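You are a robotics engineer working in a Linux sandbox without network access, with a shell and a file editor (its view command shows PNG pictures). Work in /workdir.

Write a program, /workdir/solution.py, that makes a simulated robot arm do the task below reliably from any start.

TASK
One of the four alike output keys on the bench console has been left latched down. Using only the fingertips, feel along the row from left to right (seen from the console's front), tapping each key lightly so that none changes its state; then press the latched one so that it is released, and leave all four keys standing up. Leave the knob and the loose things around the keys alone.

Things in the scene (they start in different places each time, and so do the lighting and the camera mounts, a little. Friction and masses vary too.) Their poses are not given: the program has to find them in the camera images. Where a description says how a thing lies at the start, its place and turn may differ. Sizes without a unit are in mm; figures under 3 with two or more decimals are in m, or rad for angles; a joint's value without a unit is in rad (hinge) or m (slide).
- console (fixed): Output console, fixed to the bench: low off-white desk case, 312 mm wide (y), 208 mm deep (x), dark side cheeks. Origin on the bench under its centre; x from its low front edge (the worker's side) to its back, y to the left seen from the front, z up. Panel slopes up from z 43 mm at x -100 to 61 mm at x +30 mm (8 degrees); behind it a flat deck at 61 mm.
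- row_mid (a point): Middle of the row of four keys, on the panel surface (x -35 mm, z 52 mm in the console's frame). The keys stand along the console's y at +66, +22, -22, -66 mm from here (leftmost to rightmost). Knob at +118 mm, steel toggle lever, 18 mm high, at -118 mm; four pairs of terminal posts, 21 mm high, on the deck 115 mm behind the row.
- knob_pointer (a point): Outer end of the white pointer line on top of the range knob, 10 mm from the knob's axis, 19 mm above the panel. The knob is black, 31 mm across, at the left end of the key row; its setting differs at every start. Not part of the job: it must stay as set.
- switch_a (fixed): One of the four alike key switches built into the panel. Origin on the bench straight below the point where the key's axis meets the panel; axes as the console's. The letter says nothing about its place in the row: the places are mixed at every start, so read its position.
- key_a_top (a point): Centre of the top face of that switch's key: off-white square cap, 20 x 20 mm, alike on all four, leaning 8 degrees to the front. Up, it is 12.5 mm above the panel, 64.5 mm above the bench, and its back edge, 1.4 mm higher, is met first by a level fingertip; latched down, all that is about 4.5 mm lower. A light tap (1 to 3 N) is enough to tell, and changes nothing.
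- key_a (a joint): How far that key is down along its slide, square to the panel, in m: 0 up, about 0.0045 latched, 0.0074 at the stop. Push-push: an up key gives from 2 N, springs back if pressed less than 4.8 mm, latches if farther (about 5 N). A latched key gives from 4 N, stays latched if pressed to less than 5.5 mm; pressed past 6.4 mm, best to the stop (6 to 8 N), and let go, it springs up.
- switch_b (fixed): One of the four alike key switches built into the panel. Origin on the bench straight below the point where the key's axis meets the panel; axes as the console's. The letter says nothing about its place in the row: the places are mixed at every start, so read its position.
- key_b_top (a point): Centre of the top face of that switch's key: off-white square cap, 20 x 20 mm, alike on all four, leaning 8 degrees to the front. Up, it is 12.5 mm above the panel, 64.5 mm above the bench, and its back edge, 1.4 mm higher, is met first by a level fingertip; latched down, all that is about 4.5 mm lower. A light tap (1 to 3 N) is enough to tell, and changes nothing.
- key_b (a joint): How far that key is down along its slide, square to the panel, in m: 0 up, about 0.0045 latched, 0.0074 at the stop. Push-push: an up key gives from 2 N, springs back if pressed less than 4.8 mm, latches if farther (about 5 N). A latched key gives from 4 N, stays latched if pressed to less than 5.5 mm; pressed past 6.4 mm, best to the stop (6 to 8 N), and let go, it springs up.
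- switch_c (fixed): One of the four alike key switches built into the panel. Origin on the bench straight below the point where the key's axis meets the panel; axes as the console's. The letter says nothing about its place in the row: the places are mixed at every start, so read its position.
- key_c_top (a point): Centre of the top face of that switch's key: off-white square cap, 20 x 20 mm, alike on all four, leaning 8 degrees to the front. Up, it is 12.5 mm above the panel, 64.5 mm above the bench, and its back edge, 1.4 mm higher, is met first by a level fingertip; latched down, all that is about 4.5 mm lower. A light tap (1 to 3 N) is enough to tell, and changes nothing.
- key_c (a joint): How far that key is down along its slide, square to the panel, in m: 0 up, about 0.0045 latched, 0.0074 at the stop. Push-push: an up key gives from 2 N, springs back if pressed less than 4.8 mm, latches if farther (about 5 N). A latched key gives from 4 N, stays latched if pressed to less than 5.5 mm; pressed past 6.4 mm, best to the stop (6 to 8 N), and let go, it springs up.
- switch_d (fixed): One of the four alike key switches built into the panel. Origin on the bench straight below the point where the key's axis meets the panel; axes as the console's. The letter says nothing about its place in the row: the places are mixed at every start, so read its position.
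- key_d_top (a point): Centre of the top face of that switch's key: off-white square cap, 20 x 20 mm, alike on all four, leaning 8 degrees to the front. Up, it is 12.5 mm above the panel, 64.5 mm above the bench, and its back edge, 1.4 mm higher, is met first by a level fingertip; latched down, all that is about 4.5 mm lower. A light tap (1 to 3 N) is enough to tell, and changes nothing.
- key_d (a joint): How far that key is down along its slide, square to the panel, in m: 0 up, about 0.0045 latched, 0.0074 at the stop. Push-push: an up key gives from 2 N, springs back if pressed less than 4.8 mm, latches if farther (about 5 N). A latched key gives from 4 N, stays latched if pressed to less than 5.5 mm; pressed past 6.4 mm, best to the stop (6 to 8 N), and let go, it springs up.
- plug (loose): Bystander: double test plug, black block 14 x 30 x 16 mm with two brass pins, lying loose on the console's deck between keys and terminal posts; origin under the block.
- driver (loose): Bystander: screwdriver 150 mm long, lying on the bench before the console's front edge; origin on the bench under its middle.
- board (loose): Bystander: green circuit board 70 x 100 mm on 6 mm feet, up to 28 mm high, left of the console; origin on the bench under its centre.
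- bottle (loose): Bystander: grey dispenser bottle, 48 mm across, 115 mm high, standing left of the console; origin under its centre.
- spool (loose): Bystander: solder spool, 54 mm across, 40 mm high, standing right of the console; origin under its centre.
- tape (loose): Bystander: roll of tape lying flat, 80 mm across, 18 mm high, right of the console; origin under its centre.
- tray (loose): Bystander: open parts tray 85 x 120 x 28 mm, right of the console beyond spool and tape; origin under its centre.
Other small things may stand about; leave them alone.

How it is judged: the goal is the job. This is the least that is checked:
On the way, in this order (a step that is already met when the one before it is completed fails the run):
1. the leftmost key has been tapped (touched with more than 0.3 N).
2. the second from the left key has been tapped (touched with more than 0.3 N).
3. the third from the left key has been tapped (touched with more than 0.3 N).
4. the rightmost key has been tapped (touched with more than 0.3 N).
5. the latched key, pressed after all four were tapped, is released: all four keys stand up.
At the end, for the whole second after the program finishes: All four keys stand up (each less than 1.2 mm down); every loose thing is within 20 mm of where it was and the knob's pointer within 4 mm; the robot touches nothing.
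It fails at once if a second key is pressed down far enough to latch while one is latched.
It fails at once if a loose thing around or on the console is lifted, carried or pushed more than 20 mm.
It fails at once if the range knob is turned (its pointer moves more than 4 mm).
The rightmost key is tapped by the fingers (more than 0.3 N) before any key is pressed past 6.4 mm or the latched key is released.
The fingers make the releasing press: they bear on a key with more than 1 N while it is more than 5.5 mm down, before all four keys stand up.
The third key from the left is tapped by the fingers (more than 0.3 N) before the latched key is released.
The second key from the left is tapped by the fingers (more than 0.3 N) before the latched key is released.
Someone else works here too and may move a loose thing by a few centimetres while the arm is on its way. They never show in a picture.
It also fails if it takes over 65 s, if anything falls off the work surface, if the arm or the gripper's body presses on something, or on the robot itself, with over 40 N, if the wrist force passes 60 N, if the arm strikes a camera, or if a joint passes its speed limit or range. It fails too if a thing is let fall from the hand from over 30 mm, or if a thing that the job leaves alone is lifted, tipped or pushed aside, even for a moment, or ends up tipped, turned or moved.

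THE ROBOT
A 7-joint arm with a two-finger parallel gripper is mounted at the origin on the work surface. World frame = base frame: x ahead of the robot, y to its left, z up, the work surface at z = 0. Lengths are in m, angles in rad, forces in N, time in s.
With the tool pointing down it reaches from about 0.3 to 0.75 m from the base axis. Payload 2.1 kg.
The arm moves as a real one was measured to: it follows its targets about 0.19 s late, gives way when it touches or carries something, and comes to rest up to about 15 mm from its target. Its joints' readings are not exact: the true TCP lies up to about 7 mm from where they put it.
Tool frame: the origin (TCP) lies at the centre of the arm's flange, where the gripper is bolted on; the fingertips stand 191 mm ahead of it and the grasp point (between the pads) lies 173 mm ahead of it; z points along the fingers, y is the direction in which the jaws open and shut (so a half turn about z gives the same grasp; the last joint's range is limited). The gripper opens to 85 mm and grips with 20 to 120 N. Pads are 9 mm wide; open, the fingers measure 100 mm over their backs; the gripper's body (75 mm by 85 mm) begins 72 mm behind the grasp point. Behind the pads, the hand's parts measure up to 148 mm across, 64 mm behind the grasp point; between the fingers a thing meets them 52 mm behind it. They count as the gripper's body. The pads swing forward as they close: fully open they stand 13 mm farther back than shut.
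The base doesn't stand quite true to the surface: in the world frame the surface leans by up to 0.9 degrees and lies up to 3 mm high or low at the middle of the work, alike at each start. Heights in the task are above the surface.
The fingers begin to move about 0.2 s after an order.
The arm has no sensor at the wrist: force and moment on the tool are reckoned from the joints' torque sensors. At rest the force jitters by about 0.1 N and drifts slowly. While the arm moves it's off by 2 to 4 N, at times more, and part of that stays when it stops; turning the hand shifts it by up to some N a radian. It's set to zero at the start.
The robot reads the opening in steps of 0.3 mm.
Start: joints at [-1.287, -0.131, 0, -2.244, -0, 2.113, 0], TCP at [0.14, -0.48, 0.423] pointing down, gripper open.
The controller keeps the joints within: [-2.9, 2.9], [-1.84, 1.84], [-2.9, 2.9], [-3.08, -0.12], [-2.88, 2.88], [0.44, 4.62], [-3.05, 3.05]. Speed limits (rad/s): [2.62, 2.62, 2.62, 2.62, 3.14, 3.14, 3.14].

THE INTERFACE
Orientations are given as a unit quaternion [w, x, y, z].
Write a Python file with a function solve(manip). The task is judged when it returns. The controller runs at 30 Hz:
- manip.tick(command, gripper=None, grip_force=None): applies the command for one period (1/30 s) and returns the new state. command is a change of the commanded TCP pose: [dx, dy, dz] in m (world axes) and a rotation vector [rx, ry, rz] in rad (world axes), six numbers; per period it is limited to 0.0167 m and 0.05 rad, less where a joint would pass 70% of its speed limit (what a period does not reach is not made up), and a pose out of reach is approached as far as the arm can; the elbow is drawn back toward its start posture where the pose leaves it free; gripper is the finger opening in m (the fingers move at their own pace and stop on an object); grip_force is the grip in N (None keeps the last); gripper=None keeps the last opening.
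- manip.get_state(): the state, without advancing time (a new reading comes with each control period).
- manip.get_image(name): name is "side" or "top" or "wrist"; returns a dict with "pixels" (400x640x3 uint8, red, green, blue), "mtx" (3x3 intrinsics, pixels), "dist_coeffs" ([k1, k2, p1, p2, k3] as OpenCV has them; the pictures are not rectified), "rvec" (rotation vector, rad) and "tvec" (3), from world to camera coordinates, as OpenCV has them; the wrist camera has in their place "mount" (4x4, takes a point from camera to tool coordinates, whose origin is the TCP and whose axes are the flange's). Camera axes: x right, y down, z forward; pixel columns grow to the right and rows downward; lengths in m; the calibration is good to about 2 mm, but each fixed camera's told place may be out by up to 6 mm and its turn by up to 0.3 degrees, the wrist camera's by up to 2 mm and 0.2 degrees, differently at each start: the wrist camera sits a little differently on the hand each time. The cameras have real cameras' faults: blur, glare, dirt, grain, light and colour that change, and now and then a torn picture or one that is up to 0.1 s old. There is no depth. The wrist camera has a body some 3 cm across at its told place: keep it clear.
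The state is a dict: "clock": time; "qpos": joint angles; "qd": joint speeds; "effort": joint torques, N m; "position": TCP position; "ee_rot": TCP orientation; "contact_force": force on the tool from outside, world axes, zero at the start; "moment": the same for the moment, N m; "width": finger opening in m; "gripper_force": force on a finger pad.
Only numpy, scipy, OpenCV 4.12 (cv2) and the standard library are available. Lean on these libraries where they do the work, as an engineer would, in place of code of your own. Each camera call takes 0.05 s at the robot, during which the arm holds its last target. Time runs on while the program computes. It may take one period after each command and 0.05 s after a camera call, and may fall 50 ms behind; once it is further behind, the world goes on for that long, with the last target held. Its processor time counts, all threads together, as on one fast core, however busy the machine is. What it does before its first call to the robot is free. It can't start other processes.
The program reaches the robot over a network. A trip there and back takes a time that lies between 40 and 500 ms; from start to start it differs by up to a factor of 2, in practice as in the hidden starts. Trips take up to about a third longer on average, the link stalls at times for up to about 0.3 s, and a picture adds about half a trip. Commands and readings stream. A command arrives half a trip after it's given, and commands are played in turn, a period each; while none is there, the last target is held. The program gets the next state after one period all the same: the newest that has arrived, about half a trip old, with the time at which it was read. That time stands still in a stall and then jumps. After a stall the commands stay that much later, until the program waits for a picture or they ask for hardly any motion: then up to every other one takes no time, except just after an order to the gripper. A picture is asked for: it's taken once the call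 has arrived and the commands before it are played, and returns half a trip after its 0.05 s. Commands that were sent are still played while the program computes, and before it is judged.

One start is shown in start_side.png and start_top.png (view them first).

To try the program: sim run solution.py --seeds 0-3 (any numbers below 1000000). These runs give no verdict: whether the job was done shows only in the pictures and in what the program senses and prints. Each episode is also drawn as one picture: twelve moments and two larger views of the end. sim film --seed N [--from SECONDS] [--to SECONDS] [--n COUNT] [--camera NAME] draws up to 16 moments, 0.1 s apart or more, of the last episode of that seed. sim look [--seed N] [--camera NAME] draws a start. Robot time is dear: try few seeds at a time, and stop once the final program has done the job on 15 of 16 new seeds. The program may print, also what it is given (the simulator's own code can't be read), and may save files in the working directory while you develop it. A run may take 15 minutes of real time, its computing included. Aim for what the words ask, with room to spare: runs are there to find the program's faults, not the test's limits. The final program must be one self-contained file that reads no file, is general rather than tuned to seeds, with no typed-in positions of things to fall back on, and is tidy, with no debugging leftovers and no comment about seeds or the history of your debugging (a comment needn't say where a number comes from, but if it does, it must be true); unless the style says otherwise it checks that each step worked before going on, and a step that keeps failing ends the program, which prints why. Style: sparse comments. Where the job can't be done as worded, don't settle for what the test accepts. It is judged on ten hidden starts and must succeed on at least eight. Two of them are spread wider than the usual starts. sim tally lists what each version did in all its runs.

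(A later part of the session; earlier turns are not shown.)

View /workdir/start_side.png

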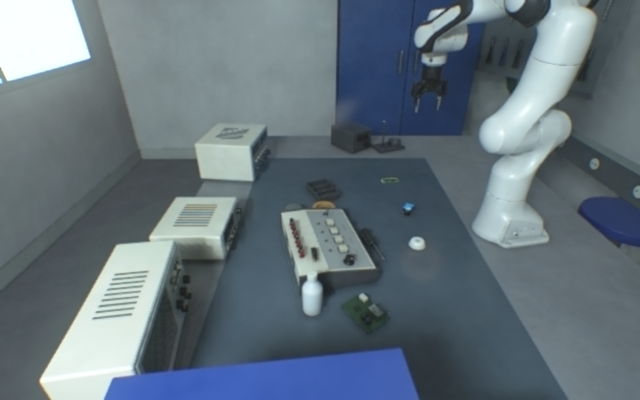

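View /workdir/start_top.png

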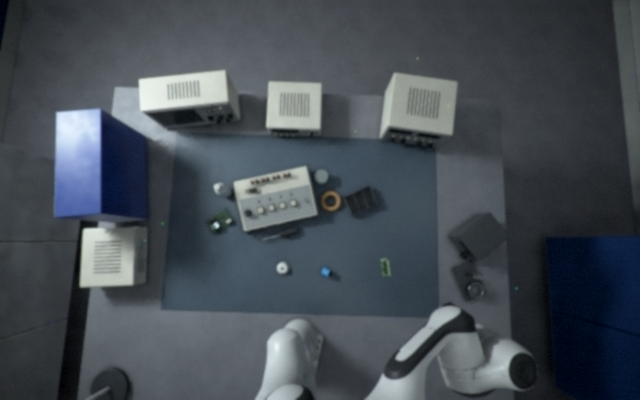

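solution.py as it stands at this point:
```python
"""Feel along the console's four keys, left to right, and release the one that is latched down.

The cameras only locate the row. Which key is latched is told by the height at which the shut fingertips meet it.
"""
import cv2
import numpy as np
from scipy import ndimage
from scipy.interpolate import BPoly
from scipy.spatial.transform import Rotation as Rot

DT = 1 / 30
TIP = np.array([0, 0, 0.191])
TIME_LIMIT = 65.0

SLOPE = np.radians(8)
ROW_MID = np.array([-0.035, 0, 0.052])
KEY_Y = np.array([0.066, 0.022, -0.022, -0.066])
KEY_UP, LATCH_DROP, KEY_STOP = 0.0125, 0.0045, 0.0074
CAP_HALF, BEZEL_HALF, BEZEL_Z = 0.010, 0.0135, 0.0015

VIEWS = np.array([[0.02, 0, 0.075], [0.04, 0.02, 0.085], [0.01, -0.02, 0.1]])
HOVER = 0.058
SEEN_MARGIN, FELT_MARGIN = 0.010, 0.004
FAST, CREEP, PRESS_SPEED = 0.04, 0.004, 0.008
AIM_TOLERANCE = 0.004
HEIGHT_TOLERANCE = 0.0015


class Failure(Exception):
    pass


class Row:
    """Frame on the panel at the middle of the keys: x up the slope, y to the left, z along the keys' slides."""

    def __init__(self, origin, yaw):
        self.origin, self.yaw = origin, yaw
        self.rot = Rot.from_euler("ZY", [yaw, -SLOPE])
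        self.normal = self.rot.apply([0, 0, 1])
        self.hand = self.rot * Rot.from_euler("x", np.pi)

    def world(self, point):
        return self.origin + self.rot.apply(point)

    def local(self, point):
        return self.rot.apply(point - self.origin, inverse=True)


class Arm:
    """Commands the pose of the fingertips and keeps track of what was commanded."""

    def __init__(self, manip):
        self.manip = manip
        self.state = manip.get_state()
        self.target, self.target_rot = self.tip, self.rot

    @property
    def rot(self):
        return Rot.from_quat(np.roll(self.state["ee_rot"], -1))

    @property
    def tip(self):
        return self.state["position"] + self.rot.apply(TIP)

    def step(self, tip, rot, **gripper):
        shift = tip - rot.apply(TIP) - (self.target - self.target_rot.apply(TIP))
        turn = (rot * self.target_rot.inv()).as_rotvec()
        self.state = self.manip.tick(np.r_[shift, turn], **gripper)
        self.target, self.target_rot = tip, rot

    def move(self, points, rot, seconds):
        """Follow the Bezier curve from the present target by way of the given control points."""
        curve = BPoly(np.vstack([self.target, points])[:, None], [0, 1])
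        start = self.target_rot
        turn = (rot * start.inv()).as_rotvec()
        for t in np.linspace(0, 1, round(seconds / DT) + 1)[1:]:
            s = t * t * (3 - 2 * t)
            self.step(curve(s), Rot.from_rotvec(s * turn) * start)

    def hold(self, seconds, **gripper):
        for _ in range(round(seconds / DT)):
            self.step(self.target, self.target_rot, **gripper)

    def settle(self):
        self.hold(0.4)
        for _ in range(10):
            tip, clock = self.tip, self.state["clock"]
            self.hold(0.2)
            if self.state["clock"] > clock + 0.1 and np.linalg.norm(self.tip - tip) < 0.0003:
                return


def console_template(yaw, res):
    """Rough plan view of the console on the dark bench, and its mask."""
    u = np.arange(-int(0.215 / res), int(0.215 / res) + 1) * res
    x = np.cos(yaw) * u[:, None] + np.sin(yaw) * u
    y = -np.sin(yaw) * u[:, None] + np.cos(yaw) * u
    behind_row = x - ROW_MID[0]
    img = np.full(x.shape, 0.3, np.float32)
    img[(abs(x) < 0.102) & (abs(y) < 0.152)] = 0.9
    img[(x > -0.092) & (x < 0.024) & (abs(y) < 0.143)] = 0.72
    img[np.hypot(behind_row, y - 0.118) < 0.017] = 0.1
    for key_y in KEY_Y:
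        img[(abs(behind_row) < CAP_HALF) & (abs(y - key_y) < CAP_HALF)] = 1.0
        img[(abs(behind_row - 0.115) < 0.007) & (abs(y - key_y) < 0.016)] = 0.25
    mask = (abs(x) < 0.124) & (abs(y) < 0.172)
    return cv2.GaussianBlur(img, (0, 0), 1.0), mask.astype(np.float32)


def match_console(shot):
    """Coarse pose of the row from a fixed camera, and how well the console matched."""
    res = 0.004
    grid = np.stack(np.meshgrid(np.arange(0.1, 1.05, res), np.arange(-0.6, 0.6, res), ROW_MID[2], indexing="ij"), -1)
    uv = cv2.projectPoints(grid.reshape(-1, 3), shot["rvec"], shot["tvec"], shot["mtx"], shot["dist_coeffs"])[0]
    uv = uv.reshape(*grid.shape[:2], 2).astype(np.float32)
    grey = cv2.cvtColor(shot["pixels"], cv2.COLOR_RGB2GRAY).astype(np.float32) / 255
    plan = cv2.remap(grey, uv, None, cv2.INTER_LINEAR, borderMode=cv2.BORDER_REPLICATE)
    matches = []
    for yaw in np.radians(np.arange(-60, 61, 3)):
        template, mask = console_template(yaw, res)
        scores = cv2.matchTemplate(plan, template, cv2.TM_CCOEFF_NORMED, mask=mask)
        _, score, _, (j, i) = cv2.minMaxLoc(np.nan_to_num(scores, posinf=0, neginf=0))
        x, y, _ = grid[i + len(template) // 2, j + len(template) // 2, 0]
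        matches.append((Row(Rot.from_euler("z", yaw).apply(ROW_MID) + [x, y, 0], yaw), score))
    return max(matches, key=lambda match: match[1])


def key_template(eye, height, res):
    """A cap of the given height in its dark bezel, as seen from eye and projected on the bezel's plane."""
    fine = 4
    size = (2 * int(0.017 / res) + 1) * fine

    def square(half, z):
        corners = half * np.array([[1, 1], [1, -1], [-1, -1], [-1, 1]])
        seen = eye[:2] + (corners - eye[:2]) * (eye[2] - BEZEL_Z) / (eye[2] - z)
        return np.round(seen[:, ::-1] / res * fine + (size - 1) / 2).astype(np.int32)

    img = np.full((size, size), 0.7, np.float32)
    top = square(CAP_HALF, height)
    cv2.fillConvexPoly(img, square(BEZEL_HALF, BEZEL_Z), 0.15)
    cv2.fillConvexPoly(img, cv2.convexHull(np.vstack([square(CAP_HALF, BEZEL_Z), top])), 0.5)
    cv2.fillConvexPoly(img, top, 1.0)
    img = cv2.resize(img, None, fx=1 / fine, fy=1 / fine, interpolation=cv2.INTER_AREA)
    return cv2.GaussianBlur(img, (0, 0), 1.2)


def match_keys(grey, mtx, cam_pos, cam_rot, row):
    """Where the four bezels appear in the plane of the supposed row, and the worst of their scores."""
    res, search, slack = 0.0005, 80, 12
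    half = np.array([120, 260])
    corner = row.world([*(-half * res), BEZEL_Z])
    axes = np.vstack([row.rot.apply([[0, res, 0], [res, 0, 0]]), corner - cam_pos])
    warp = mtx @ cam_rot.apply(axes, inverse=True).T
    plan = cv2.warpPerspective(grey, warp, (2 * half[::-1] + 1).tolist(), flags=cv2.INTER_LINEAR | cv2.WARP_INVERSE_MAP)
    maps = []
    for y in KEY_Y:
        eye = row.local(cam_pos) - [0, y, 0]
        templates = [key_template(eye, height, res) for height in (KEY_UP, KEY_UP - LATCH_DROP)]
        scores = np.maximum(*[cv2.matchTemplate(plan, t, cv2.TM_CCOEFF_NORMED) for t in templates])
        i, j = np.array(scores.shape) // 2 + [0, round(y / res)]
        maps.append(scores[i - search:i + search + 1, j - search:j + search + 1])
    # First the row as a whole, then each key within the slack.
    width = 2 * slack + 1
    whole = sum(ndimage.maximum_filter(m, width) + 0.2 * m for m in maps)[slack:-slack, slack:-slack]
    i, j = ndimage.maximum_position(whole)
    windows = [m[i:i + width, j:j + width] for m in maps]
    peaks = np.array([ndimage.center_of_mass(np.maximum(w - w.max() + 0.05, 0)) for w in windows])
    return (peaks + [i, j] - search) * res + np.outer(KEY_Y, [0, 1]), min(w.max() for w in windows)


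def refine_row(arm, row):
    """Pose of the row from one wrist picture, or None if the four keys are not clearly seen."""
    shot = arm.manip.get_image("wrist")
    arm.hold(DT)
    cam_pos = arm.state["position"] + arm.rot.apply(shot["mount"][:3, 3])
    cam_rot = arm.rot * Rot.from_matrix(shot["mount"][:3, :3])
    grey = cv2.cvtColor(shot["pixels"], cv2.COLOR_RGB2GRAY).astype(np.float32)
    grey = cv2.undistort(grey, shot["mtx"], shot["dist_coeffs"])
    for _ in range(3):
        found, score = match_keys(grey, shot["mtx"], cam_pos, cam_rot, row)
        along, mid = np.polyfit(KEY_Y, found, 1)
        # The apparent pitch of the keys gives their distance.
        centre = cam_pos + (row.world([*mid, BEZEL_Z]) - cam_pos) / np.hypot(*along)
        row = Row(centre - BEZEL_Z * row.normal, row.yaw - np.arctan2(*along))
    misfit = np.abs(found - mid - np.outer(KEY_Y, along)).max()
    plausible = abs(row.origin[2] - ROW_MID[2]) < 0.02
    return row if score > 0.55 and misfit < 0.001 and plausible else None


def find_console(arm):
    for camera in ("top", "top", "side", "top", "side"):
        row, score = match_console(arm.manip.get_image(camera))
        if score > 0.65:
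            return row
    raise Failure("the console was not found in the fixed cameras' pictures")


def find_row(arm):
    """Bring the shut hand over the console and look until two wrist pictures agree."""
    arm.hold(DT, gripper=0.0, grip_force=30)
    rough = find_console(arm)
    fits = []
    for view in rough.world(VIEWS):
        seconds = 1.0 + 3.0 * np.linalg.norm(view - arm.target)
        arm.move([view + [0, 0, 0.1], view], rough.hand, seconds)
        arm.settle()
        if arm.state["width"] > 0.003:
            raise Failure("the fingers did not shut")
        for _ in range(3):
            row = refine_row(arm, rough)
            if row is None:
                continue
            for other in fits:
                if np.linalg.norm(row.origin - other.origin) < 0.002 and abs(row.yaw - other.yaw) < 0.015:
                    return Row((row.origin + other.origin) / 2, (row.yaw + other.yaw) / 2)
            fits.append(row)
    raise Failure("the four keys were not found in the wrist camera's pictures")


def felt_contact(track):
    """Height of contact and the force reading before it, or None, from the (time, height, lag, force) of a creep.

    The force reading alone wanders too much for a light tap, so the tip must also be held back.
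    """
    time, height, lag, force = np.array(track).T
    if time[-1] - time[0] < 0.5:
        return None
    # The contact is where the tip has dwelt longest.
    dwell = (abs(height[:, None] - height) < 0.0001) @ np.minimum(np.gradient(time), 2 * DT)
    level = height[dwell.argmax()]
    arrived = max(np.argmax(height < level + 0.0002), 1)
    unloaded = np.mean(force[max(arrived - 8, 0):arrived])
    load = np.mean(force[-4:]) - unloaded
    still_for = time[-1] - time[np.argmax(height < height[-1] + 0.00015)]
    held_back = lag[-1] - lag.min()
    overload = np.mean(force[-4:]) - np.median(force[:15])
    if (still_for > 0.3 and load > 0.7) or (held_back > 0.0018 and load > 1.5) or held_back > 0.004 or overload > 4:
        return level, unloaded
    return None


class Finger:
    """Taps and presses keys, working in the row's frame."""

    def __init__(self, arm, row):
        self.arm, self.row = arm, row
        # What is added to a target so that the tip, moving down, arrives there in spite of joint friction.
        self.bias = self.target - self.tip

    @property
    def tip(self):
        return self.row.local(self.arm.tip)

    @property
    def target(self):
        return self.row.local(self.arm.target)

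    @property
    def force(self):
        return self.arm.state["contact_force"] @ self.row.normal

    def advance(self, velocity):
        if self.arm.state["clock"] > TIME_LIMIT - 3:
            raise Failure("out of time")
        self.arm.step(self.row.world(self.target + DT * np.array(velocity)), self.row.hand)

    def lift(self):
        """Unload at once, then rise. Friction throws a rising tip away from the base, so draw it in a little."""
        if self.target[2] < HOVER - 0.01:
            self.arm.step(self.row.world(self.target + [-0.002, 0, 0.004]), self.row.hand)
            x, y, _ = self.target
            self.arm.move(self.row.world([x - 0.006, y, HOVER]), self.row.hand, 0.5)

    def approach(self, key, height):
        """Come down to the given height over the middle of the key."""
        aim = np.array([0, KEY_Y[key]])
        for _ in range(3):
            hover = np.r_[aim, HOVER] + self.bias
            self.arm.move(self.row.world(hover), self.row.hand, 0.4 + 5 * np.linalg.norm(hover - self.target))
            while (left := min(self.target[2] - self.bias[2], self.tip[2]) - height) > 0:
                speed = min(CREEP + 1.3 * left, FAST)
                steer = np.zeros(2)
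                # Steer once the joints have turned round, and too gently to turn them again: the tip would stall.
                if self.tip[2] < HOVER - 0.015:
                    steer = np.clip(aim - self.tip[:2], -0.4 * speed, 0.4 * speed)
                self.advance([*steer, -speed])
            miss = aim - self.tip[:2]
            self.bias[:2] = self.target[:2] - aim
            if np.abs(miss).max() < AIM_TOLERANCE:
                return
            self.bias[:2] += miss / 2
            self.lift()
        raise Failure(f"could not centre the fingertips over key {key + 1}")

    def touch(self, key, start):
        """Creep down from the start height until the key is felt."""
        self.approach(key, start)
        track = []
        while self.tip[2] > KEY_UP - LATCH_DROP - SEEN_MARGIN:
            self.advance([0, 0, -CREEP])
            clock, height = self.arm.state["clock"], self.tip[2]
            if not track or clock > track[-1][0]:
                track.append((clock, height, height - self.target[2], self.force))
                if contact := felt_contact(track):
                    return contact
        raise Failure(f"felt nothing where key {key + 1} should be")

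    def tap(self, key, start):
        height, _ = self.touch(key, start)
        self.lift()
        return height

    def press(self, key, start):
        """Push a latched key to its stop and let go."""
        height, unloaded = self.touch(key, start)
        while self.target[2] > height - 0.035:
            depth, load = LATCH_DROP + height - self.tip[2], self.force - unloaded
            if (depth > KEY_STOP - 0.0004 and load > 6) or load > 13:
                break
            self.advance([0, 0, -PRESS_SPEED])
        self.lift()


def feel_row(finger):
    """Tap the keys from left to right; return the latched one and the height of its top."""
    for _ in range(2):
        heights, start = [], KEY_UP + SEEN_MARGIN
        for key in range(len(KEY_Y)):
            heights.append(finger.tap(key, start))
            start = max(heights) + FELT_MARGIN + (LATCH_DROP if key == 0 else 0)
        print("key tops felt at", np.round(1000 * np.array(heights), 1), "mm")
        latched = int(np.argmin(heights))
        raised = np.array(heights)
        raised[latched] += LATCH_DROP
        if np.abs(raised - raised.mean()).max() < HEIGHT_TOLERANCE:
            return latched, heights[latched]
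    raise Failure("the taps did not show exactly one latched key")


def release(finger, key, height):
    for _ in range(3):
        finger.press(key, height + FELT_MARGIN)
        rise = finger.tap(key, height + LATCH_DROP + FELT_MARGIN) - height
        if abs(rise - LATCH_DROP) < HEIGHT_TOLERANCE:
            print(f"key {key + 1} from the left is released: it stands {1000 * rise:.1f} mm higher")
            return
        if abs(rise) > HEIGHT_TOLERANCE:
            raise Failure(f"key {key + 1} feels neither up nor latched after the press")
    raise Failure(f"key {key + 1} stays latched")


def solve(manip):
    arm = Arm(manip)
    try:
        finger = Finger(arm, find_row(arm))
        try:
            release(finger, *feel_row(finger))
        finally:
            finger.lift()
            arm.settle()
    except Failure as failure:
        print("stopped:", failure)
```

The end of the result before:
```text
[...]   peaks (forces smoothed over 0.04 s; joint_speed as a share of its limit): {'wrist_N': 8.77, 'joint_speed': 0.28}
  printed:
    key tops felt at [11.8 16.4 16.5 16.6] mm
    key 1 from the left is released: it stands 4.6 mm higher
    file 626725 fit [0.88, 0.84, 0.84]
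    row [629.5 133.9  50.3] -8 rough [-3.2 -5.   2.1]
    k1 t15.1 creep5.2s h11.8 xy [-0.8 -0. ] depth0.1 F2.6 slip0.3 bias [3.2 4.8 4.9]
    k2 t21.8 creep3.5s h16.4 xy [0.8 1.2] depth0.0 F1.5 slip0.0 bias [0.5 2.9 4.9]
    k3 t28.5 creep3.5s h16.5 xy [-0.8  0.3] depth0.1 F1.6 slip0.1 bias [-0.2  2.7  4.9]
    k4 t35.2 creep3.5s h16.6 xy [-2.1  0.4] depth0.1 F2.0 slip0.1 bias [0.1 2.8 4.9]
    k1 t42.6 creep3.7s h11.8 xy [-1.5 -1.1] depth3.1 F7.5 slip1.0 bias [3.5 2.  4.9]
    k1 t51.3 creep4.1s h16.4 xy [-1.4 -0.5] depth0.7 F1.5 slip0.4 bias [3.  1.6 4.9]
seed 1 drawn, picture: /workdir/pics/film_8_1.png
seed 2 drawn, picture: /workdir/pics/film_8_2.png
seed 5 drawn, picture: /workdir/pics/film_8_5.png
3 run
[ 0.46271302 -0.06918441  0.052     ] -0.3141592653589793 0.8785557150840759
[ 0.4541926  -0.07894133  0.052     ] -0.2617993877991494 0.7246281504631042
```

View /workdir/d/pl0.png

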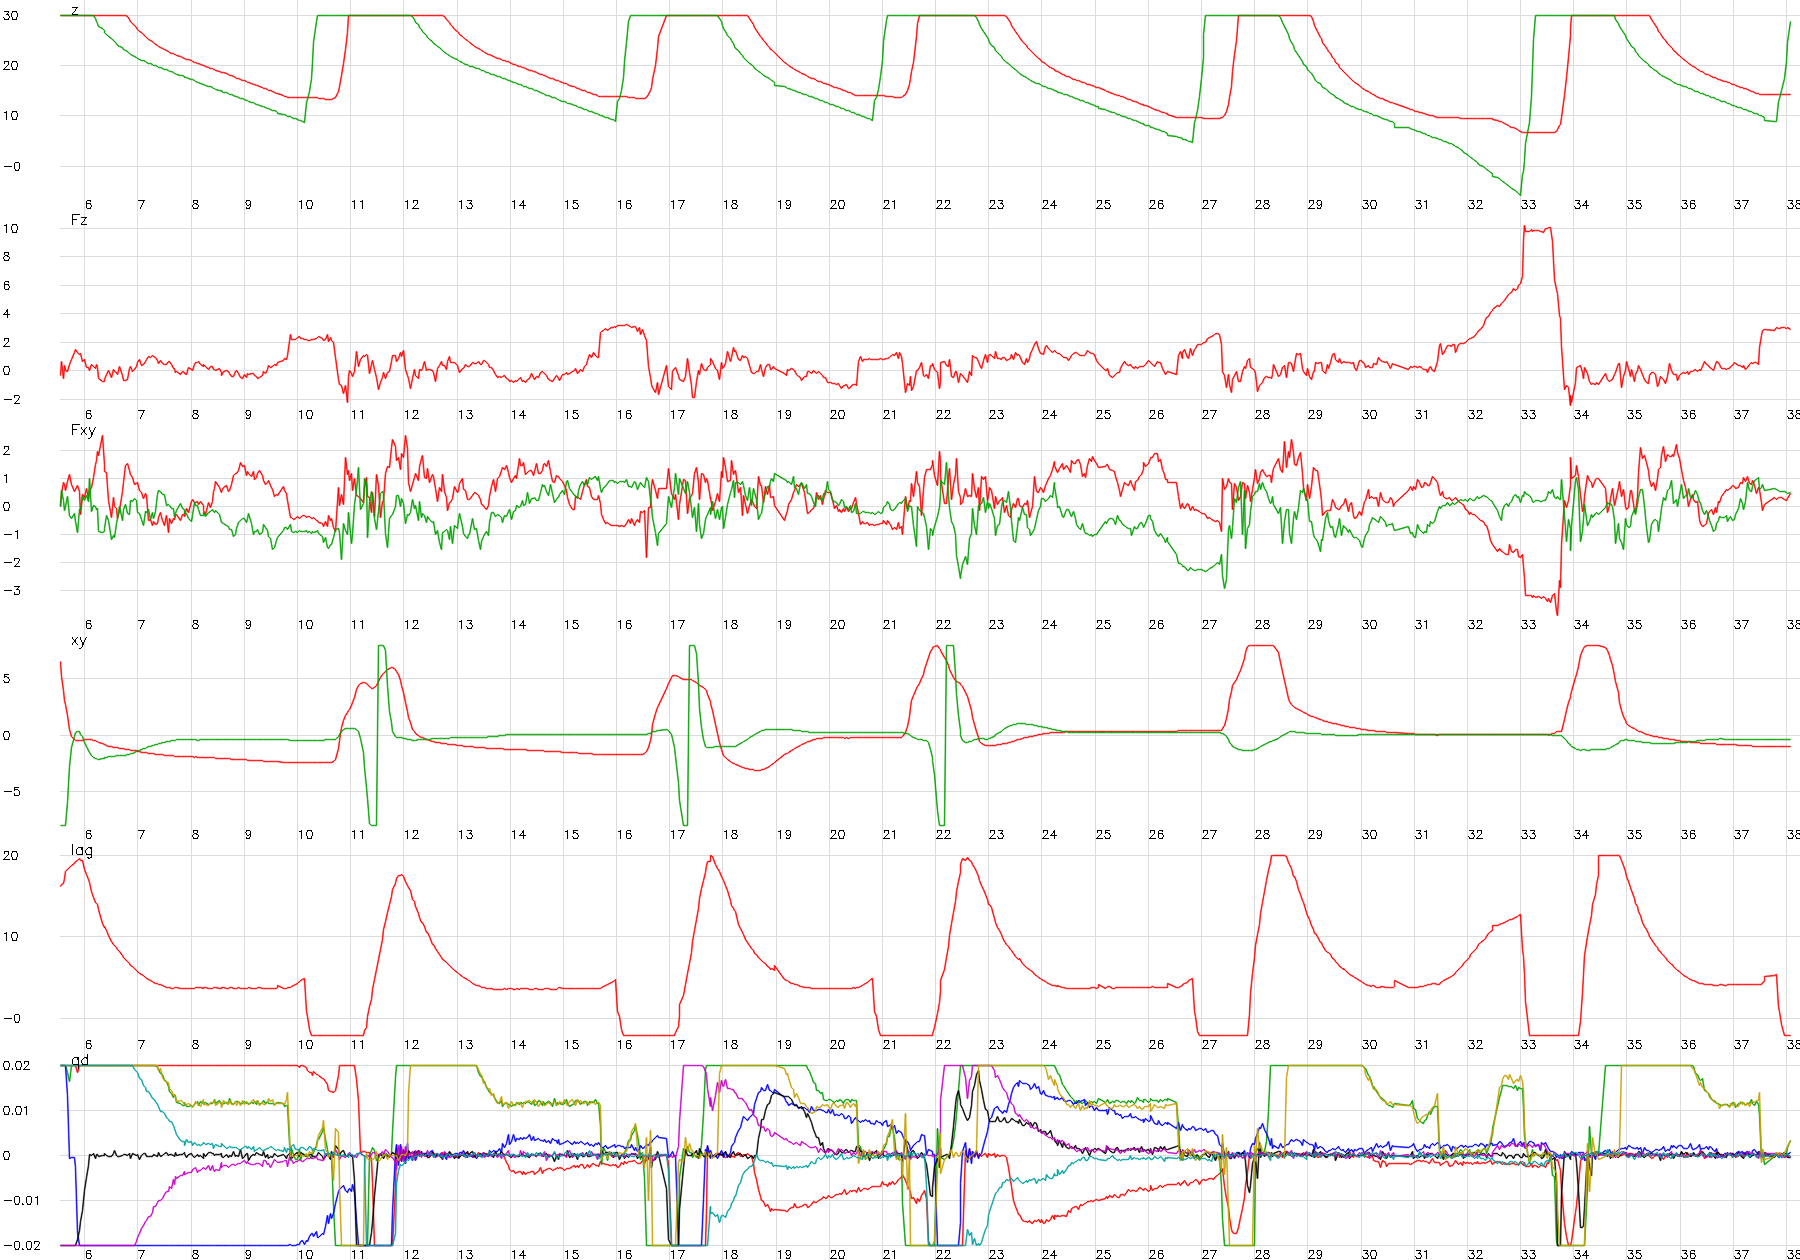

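```bash
cd /workdir; python3 - <<'E'
s=open('solution.py').read()
def rep(a,b):
    global s
    assert s.count(a)==1,a
    s=s.replace(a,b)
rep("self.bias = self.target - self.tip","self.bias = (self.target - self.tip) * [1, 1, 0]")
rep("""                    return contact
""","""                    self.bias[2] = -min(lag for _, _, lag, _ in track)
                    return contact
""")
rep("""    if (still_for > 0.3 and load > 0.7) or (held_back > 0.0018 and load > 1.5) or held_back > 0.004 or overload > 4:
        return level, unloaded
    return None
""","""    resting = still_for > 0.3 and load > 0.7
    key_giving = held_back > 0.0018 and load > 1.5
    pushing_hard = held_back > 0.004 or (held_back > 0.0007 and overload > 3.5)
    return (level, unloaded) if resting or key_giving or pushing_hard else None
""")
rep("""            heights.append(finger.tap(key, start))
""","""            height = finger.tap(key, start)
            if heights and min(abs(height - heights[-1] + n * LATCH_DROP) for n in (-1, 0, 1)) > HEIGHT_TOLERANCE:
                height = finger.tap(key, start)
            heights.append(height)
""")
open('solution.py','w').write(s)
E
cat solution.py wrap.py > dev.py; sim run dev.py --seeds 10-15
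```

View /workdir/pics/film_8_5.png

```text
seed 10: ran (40.78 s, 0.33 s of it while the program computed)
  peaks (forces smoothed over 0.04 s; joint_speed as a share of its limit): {'wrist_N': 9.01, 'joint_speed': 0.19}
  printed:
    key tops felt at [10.5 15.3 15.5 15.7] mm
    key 1 from the left is released: it stands 4.7 mm higher
    file 588517 fit [0.9, 0.88, 0.88]
    row [ 595.6 -123.3   53.2] -12 rough [-5.5 -2.7 -0.4]
    k1 t13.1 creep4.3s h10.5 xy [ 0.4 -1.1] depth0.1 F2.3 slip0.0 bias [ 0.6  0.4 -3.7]
    k2 t17.7 creep1.4s h15.3 xy [-2.1  0. ] depth0.1 F1.5 slip0.2 bias [ 2.7  2.5 -4.2]
    k3 t22.2 creep1.3s h15.5 xy [-0.  1.] depth0.1 F2.0 slip0.1 bias [ 5.1  1.7 -4.2]
    k4 t26.6 creep1.2s h15.7 xy [0.4 1. ] depth0.1 F1.7 slip0.2 bias [ 5.5  1.  -4.2]
    k1 t31.9 creep1.6s h10.5 xy [ 0.4 -0.6] depth3.1 F8.4 slip1.4 bias [ 5.7 -1.2 -4.5]
    k1 t37.6 creep1.3s h15.1 xy [-0.3 -0.2] depth0.1 F1.6 slip0.1 bias [ 4.   0.2 -4.4]
seed 11: ran (38.99 s, 0.33 s of it while the program computed)
  peaks (forces smoothed over 0.04 s; joint_speed as a share of its limit): {'wrist_N': 9.85, 'joint_speed': 0.22}
  printed:
    key tops felt at [ 9.1 13.9 14.2 14.5] mm
    key 1 from the left is released: it stands 4.6 mm higher
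    file 425123 fit [0.88, 0.86, 0.86]
    row [ 439.2 -103.    54.1] -16 rough [-11.5  -7.5  -0.5]
    k1 t11.5 creep4.4s h9.1 xy [-2.5 -0.8] depth0.1 F2.0 slip0.1 bias [ 0.2 -0.5 -2.7]
    k2 t16.2 creep1.4s h13.9 xy [-0.7 -0.2] depth0.4 F2.1 slip0.3 bias [-0.  -0.8 -3.1]
    k3 t20.7 creep1.3s h14.2 xy [-2.1  0.2] depth0.5 F2.4 slip0.3 bias [ 1.8 -0.3 -3.2]
    k4 t25.2 creep1.3s h14.5 xy [0.2 0.2] depth0.4 F1.7 slip0.3 bias [ 4.1 -1.  -3.3]
    k1 t30.3 creep1.4s h9.1 xy [0.3 0.1] depth3.0 F8.8 slip0.4 bias [ 4.3  0.6 -3.3]
    k1 t35.9 creep1.3s h13.7 xy [0.3 0.4] depth0.4 F2.0 slip0.2 bias [ 2.3  1.3 -3.3]
seed 12: ran (40.8 s, 0.33 s of it while the program computed)
  peaks (forces smoothed over 0.04 s; joint_speed as a share of its limit): {'wrist_N': 9.6, 'joint_speed': 0.34}
  printed:
    key tops felt at [13.6  9.  13.7 13.7] mm
    key 2 from the left is released: it stands 4.6 mm higher
    file 427997 fit [0.87, 0.84, 0.84]
    row [426.  223.8  52.3] -12 rough [-0.1 -0.5 -0.3]
    k1 t11.0 creep3.3s h13.6 xy [ 2.5 -1.7] depth0.1 F2.1 slip0.3 bias [ 3.   4.4 -2.9]
    k2 t17.9 creep3.7s h9.0 xy [-0.6  1.8] depth0.1 F2.4 slip0.1 bias [ 0.7  0.4 -3.5]
    k3 t22.3 creep1.2s h13.7 xy [-0.4  0.4] depth0.1 F1.9 slip0.3 bias [-0.3  0.2 -3.2]
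    k4 t26.8 creep1.3s h13.7 xy [-1.1  0.1] depth0.2 F2.0 slip0.2 bias [-0.   0.  -2.9]
    k2 t31.9 creep1.5s h9.0 xy [0.3 0.4] depth3.0 F8.5 slip0.5 bias [ 3.5  4.2 -3.8]
    k2 t37.7 creep1.4s h13.6 xy [0.4 1.3] depth0.3 F2.5 slip0.2 bias [ 2.7  1.5 -4.1]
seed 13: ran (40.63 s, 0.3 s of it while the program computed)
  peaks (forces smoothed over 0.04 s; joint_speed as a share of its limit): {'wrist_N': 9.89, 'joint_speed': 0.26}
  printed:
    key tops felt at [12.7 12.8 12.9  8.4] mm
    key 4 from the left is released: it stands 4.6 mm higher
    file 478245 fit [0.87, 0.89, 0.89]
    row [475.5  83.   53.8] -9 rough [ 1.9 -1.2 -2.1]
    k1 t11.4 creep3.6s h12.7 xy [ 0.3 -0.5] depth0.1 F2.2 slip0.1 bias [ 4.   2.3 -3.4]
    k2 t17.1 creep2.5s h12.8 xy [0.5 0.3] depth0.3 F2.8 slip0.1 bias [-0.1 -0.3 -3.8]
    k3 t21.8 creep1.5s h12.9 xy [-1.  -0.1] depth1.0 F3.7 slip0.3 bias [-0.3  0.6 -3.6]
    k4 t27.5 creep2.4s h8.4 xy [-1.4 -0. ] depth0.1 F3.4 slip0.2 bias [-0.2  0.6 -3.7]
    k4 t32.0 creep1.3s h8.5 xy [-1.6  0.2] depth3.1 F10.0 slip0.3 bias [ 2.5  0.4 -3.7]
    k4 t37.5 creep1.3s h13.0 xy [-1.4  0.3] depth0.5 F2.7 slip0.5 bias [ 2.7 -0.1 -3.6]
seed 14: ran (40.41 s, 0.3 s of it while the program computed)
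  peaks (forces smoothed over 0.04 s; joint_speed as a share of its limit): {'wrist_N': 9.76, 'joint_speed': 0.23}
  printed:
    key tops felt at [13.4  9.1 13.9 14.2] mm
    key 2 from the left is released: it stands 4.6 mm higher
    file 545292 fit [0.78, 0.84, 0.84]
    row [550.4 -49.4  54. ] 12 rough [-4.4  3.  -1.4]
    k1 t10.8 creep3.4s h13.4 xy [ 0.6 -2.2] depth0.0 F1.9 slip0.1 bias [ 0.4 -0.8 -3.5]
    k2 t17.6 creep3.7s h9.1 xy [-0.1  0.7] depth0.1 F2.7 slip0.1 bias [ 4.7  0.9 -3.6]
    k3 t22.2 creep1.3s h13.9 xy [0.6 0.7] depth0.1 F2.2 slip0.1 bias [ 5.3 -0.3 -4.2]
    k4 t26.7 creep1.3s h14.2 xy [0.6 0.6] depth0.1 F2.3 slip0.1 bias [ 5.2 -0.9 -4.3]
    k2 t31.5 creep1.3s h9.1 xy [ 1.3 -0.6] depth3.1 F7.5 slip0.2 bias [-0.2 -1.6 -4.2]
    k2 t37.2 creep1.3s h13.7 xy [-1.8  0.2] depth0.1 F2.4 slip0.1 bias [ 2.3 -1.6 -4.2]
seed 15: ran (42.42 s, 0.28 s of it while the program computed)
  peaks (forces smoothed over 0.04 s; joint_speed as a share of its limit): {'wrist_N': 8.68, 'joint_speed': 0.3}
  printed:
    key tops felt at [ 8.4 12.9 12.9 13. ] mm
    key 1 from the left is released: it stands 4.6 mm higher
    file 631923 fit [0.89, 0.85, 0.86]
    row [630.3 169.9  53.8] -16 rough [-1.3  3.  -1.6]
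    k1 t14.4 creep5.1s h8.4 xy [-0.8 -0.7] depth0.1 F1.6 slip0.3 bias [ 2.3  5.2 -4.5]
    k2 t19.0 creep1.4s h12.9 xy [-0.3  0.6] depth0.0 F1.9 slip0.1 bias [-1.2  1.5 -4.8]
    k3 t23.5 creep1.2s h12.9 xy [-1.4 -0.9] depth0.1 F1.4 slip0.1 bias [-0.5  1.9 -4.7]
    k4 t28.0 creep1.2s h13.0 xy [-0.8 -0.6] depth0.0 F2.2 slip0.1 bias [-0.6  1.7 -4.6]
    k1 t33.1 creep1.3s h8.4 xy [ 0.3 -0.9] depth3.1 F8.3 slip1.0 bias [ 4.5  3.8 -4.7]
    k1 t39.3 creep1.3s h12.9 xy [0.2 0.1] depth0.1 F1.6 slip0.0 bias [ 2.2  3.  -4.9]
seed 10 drawn, picture: /workdir/pics/film_14_10.png
seed 11 drawn, picture: /workdir/pics/film_14_11.png
seed 12 drawn, picture: /workdir/pics/film_14_12.png
seed 13 drawn, picture: /workdir/pics/film_14_13.png
seed 14 drawn, picture: /workdir/pics/film_14_14.png
seed 15 drawn, picture: /workdir/pics/film_14_15.png
6 run
```

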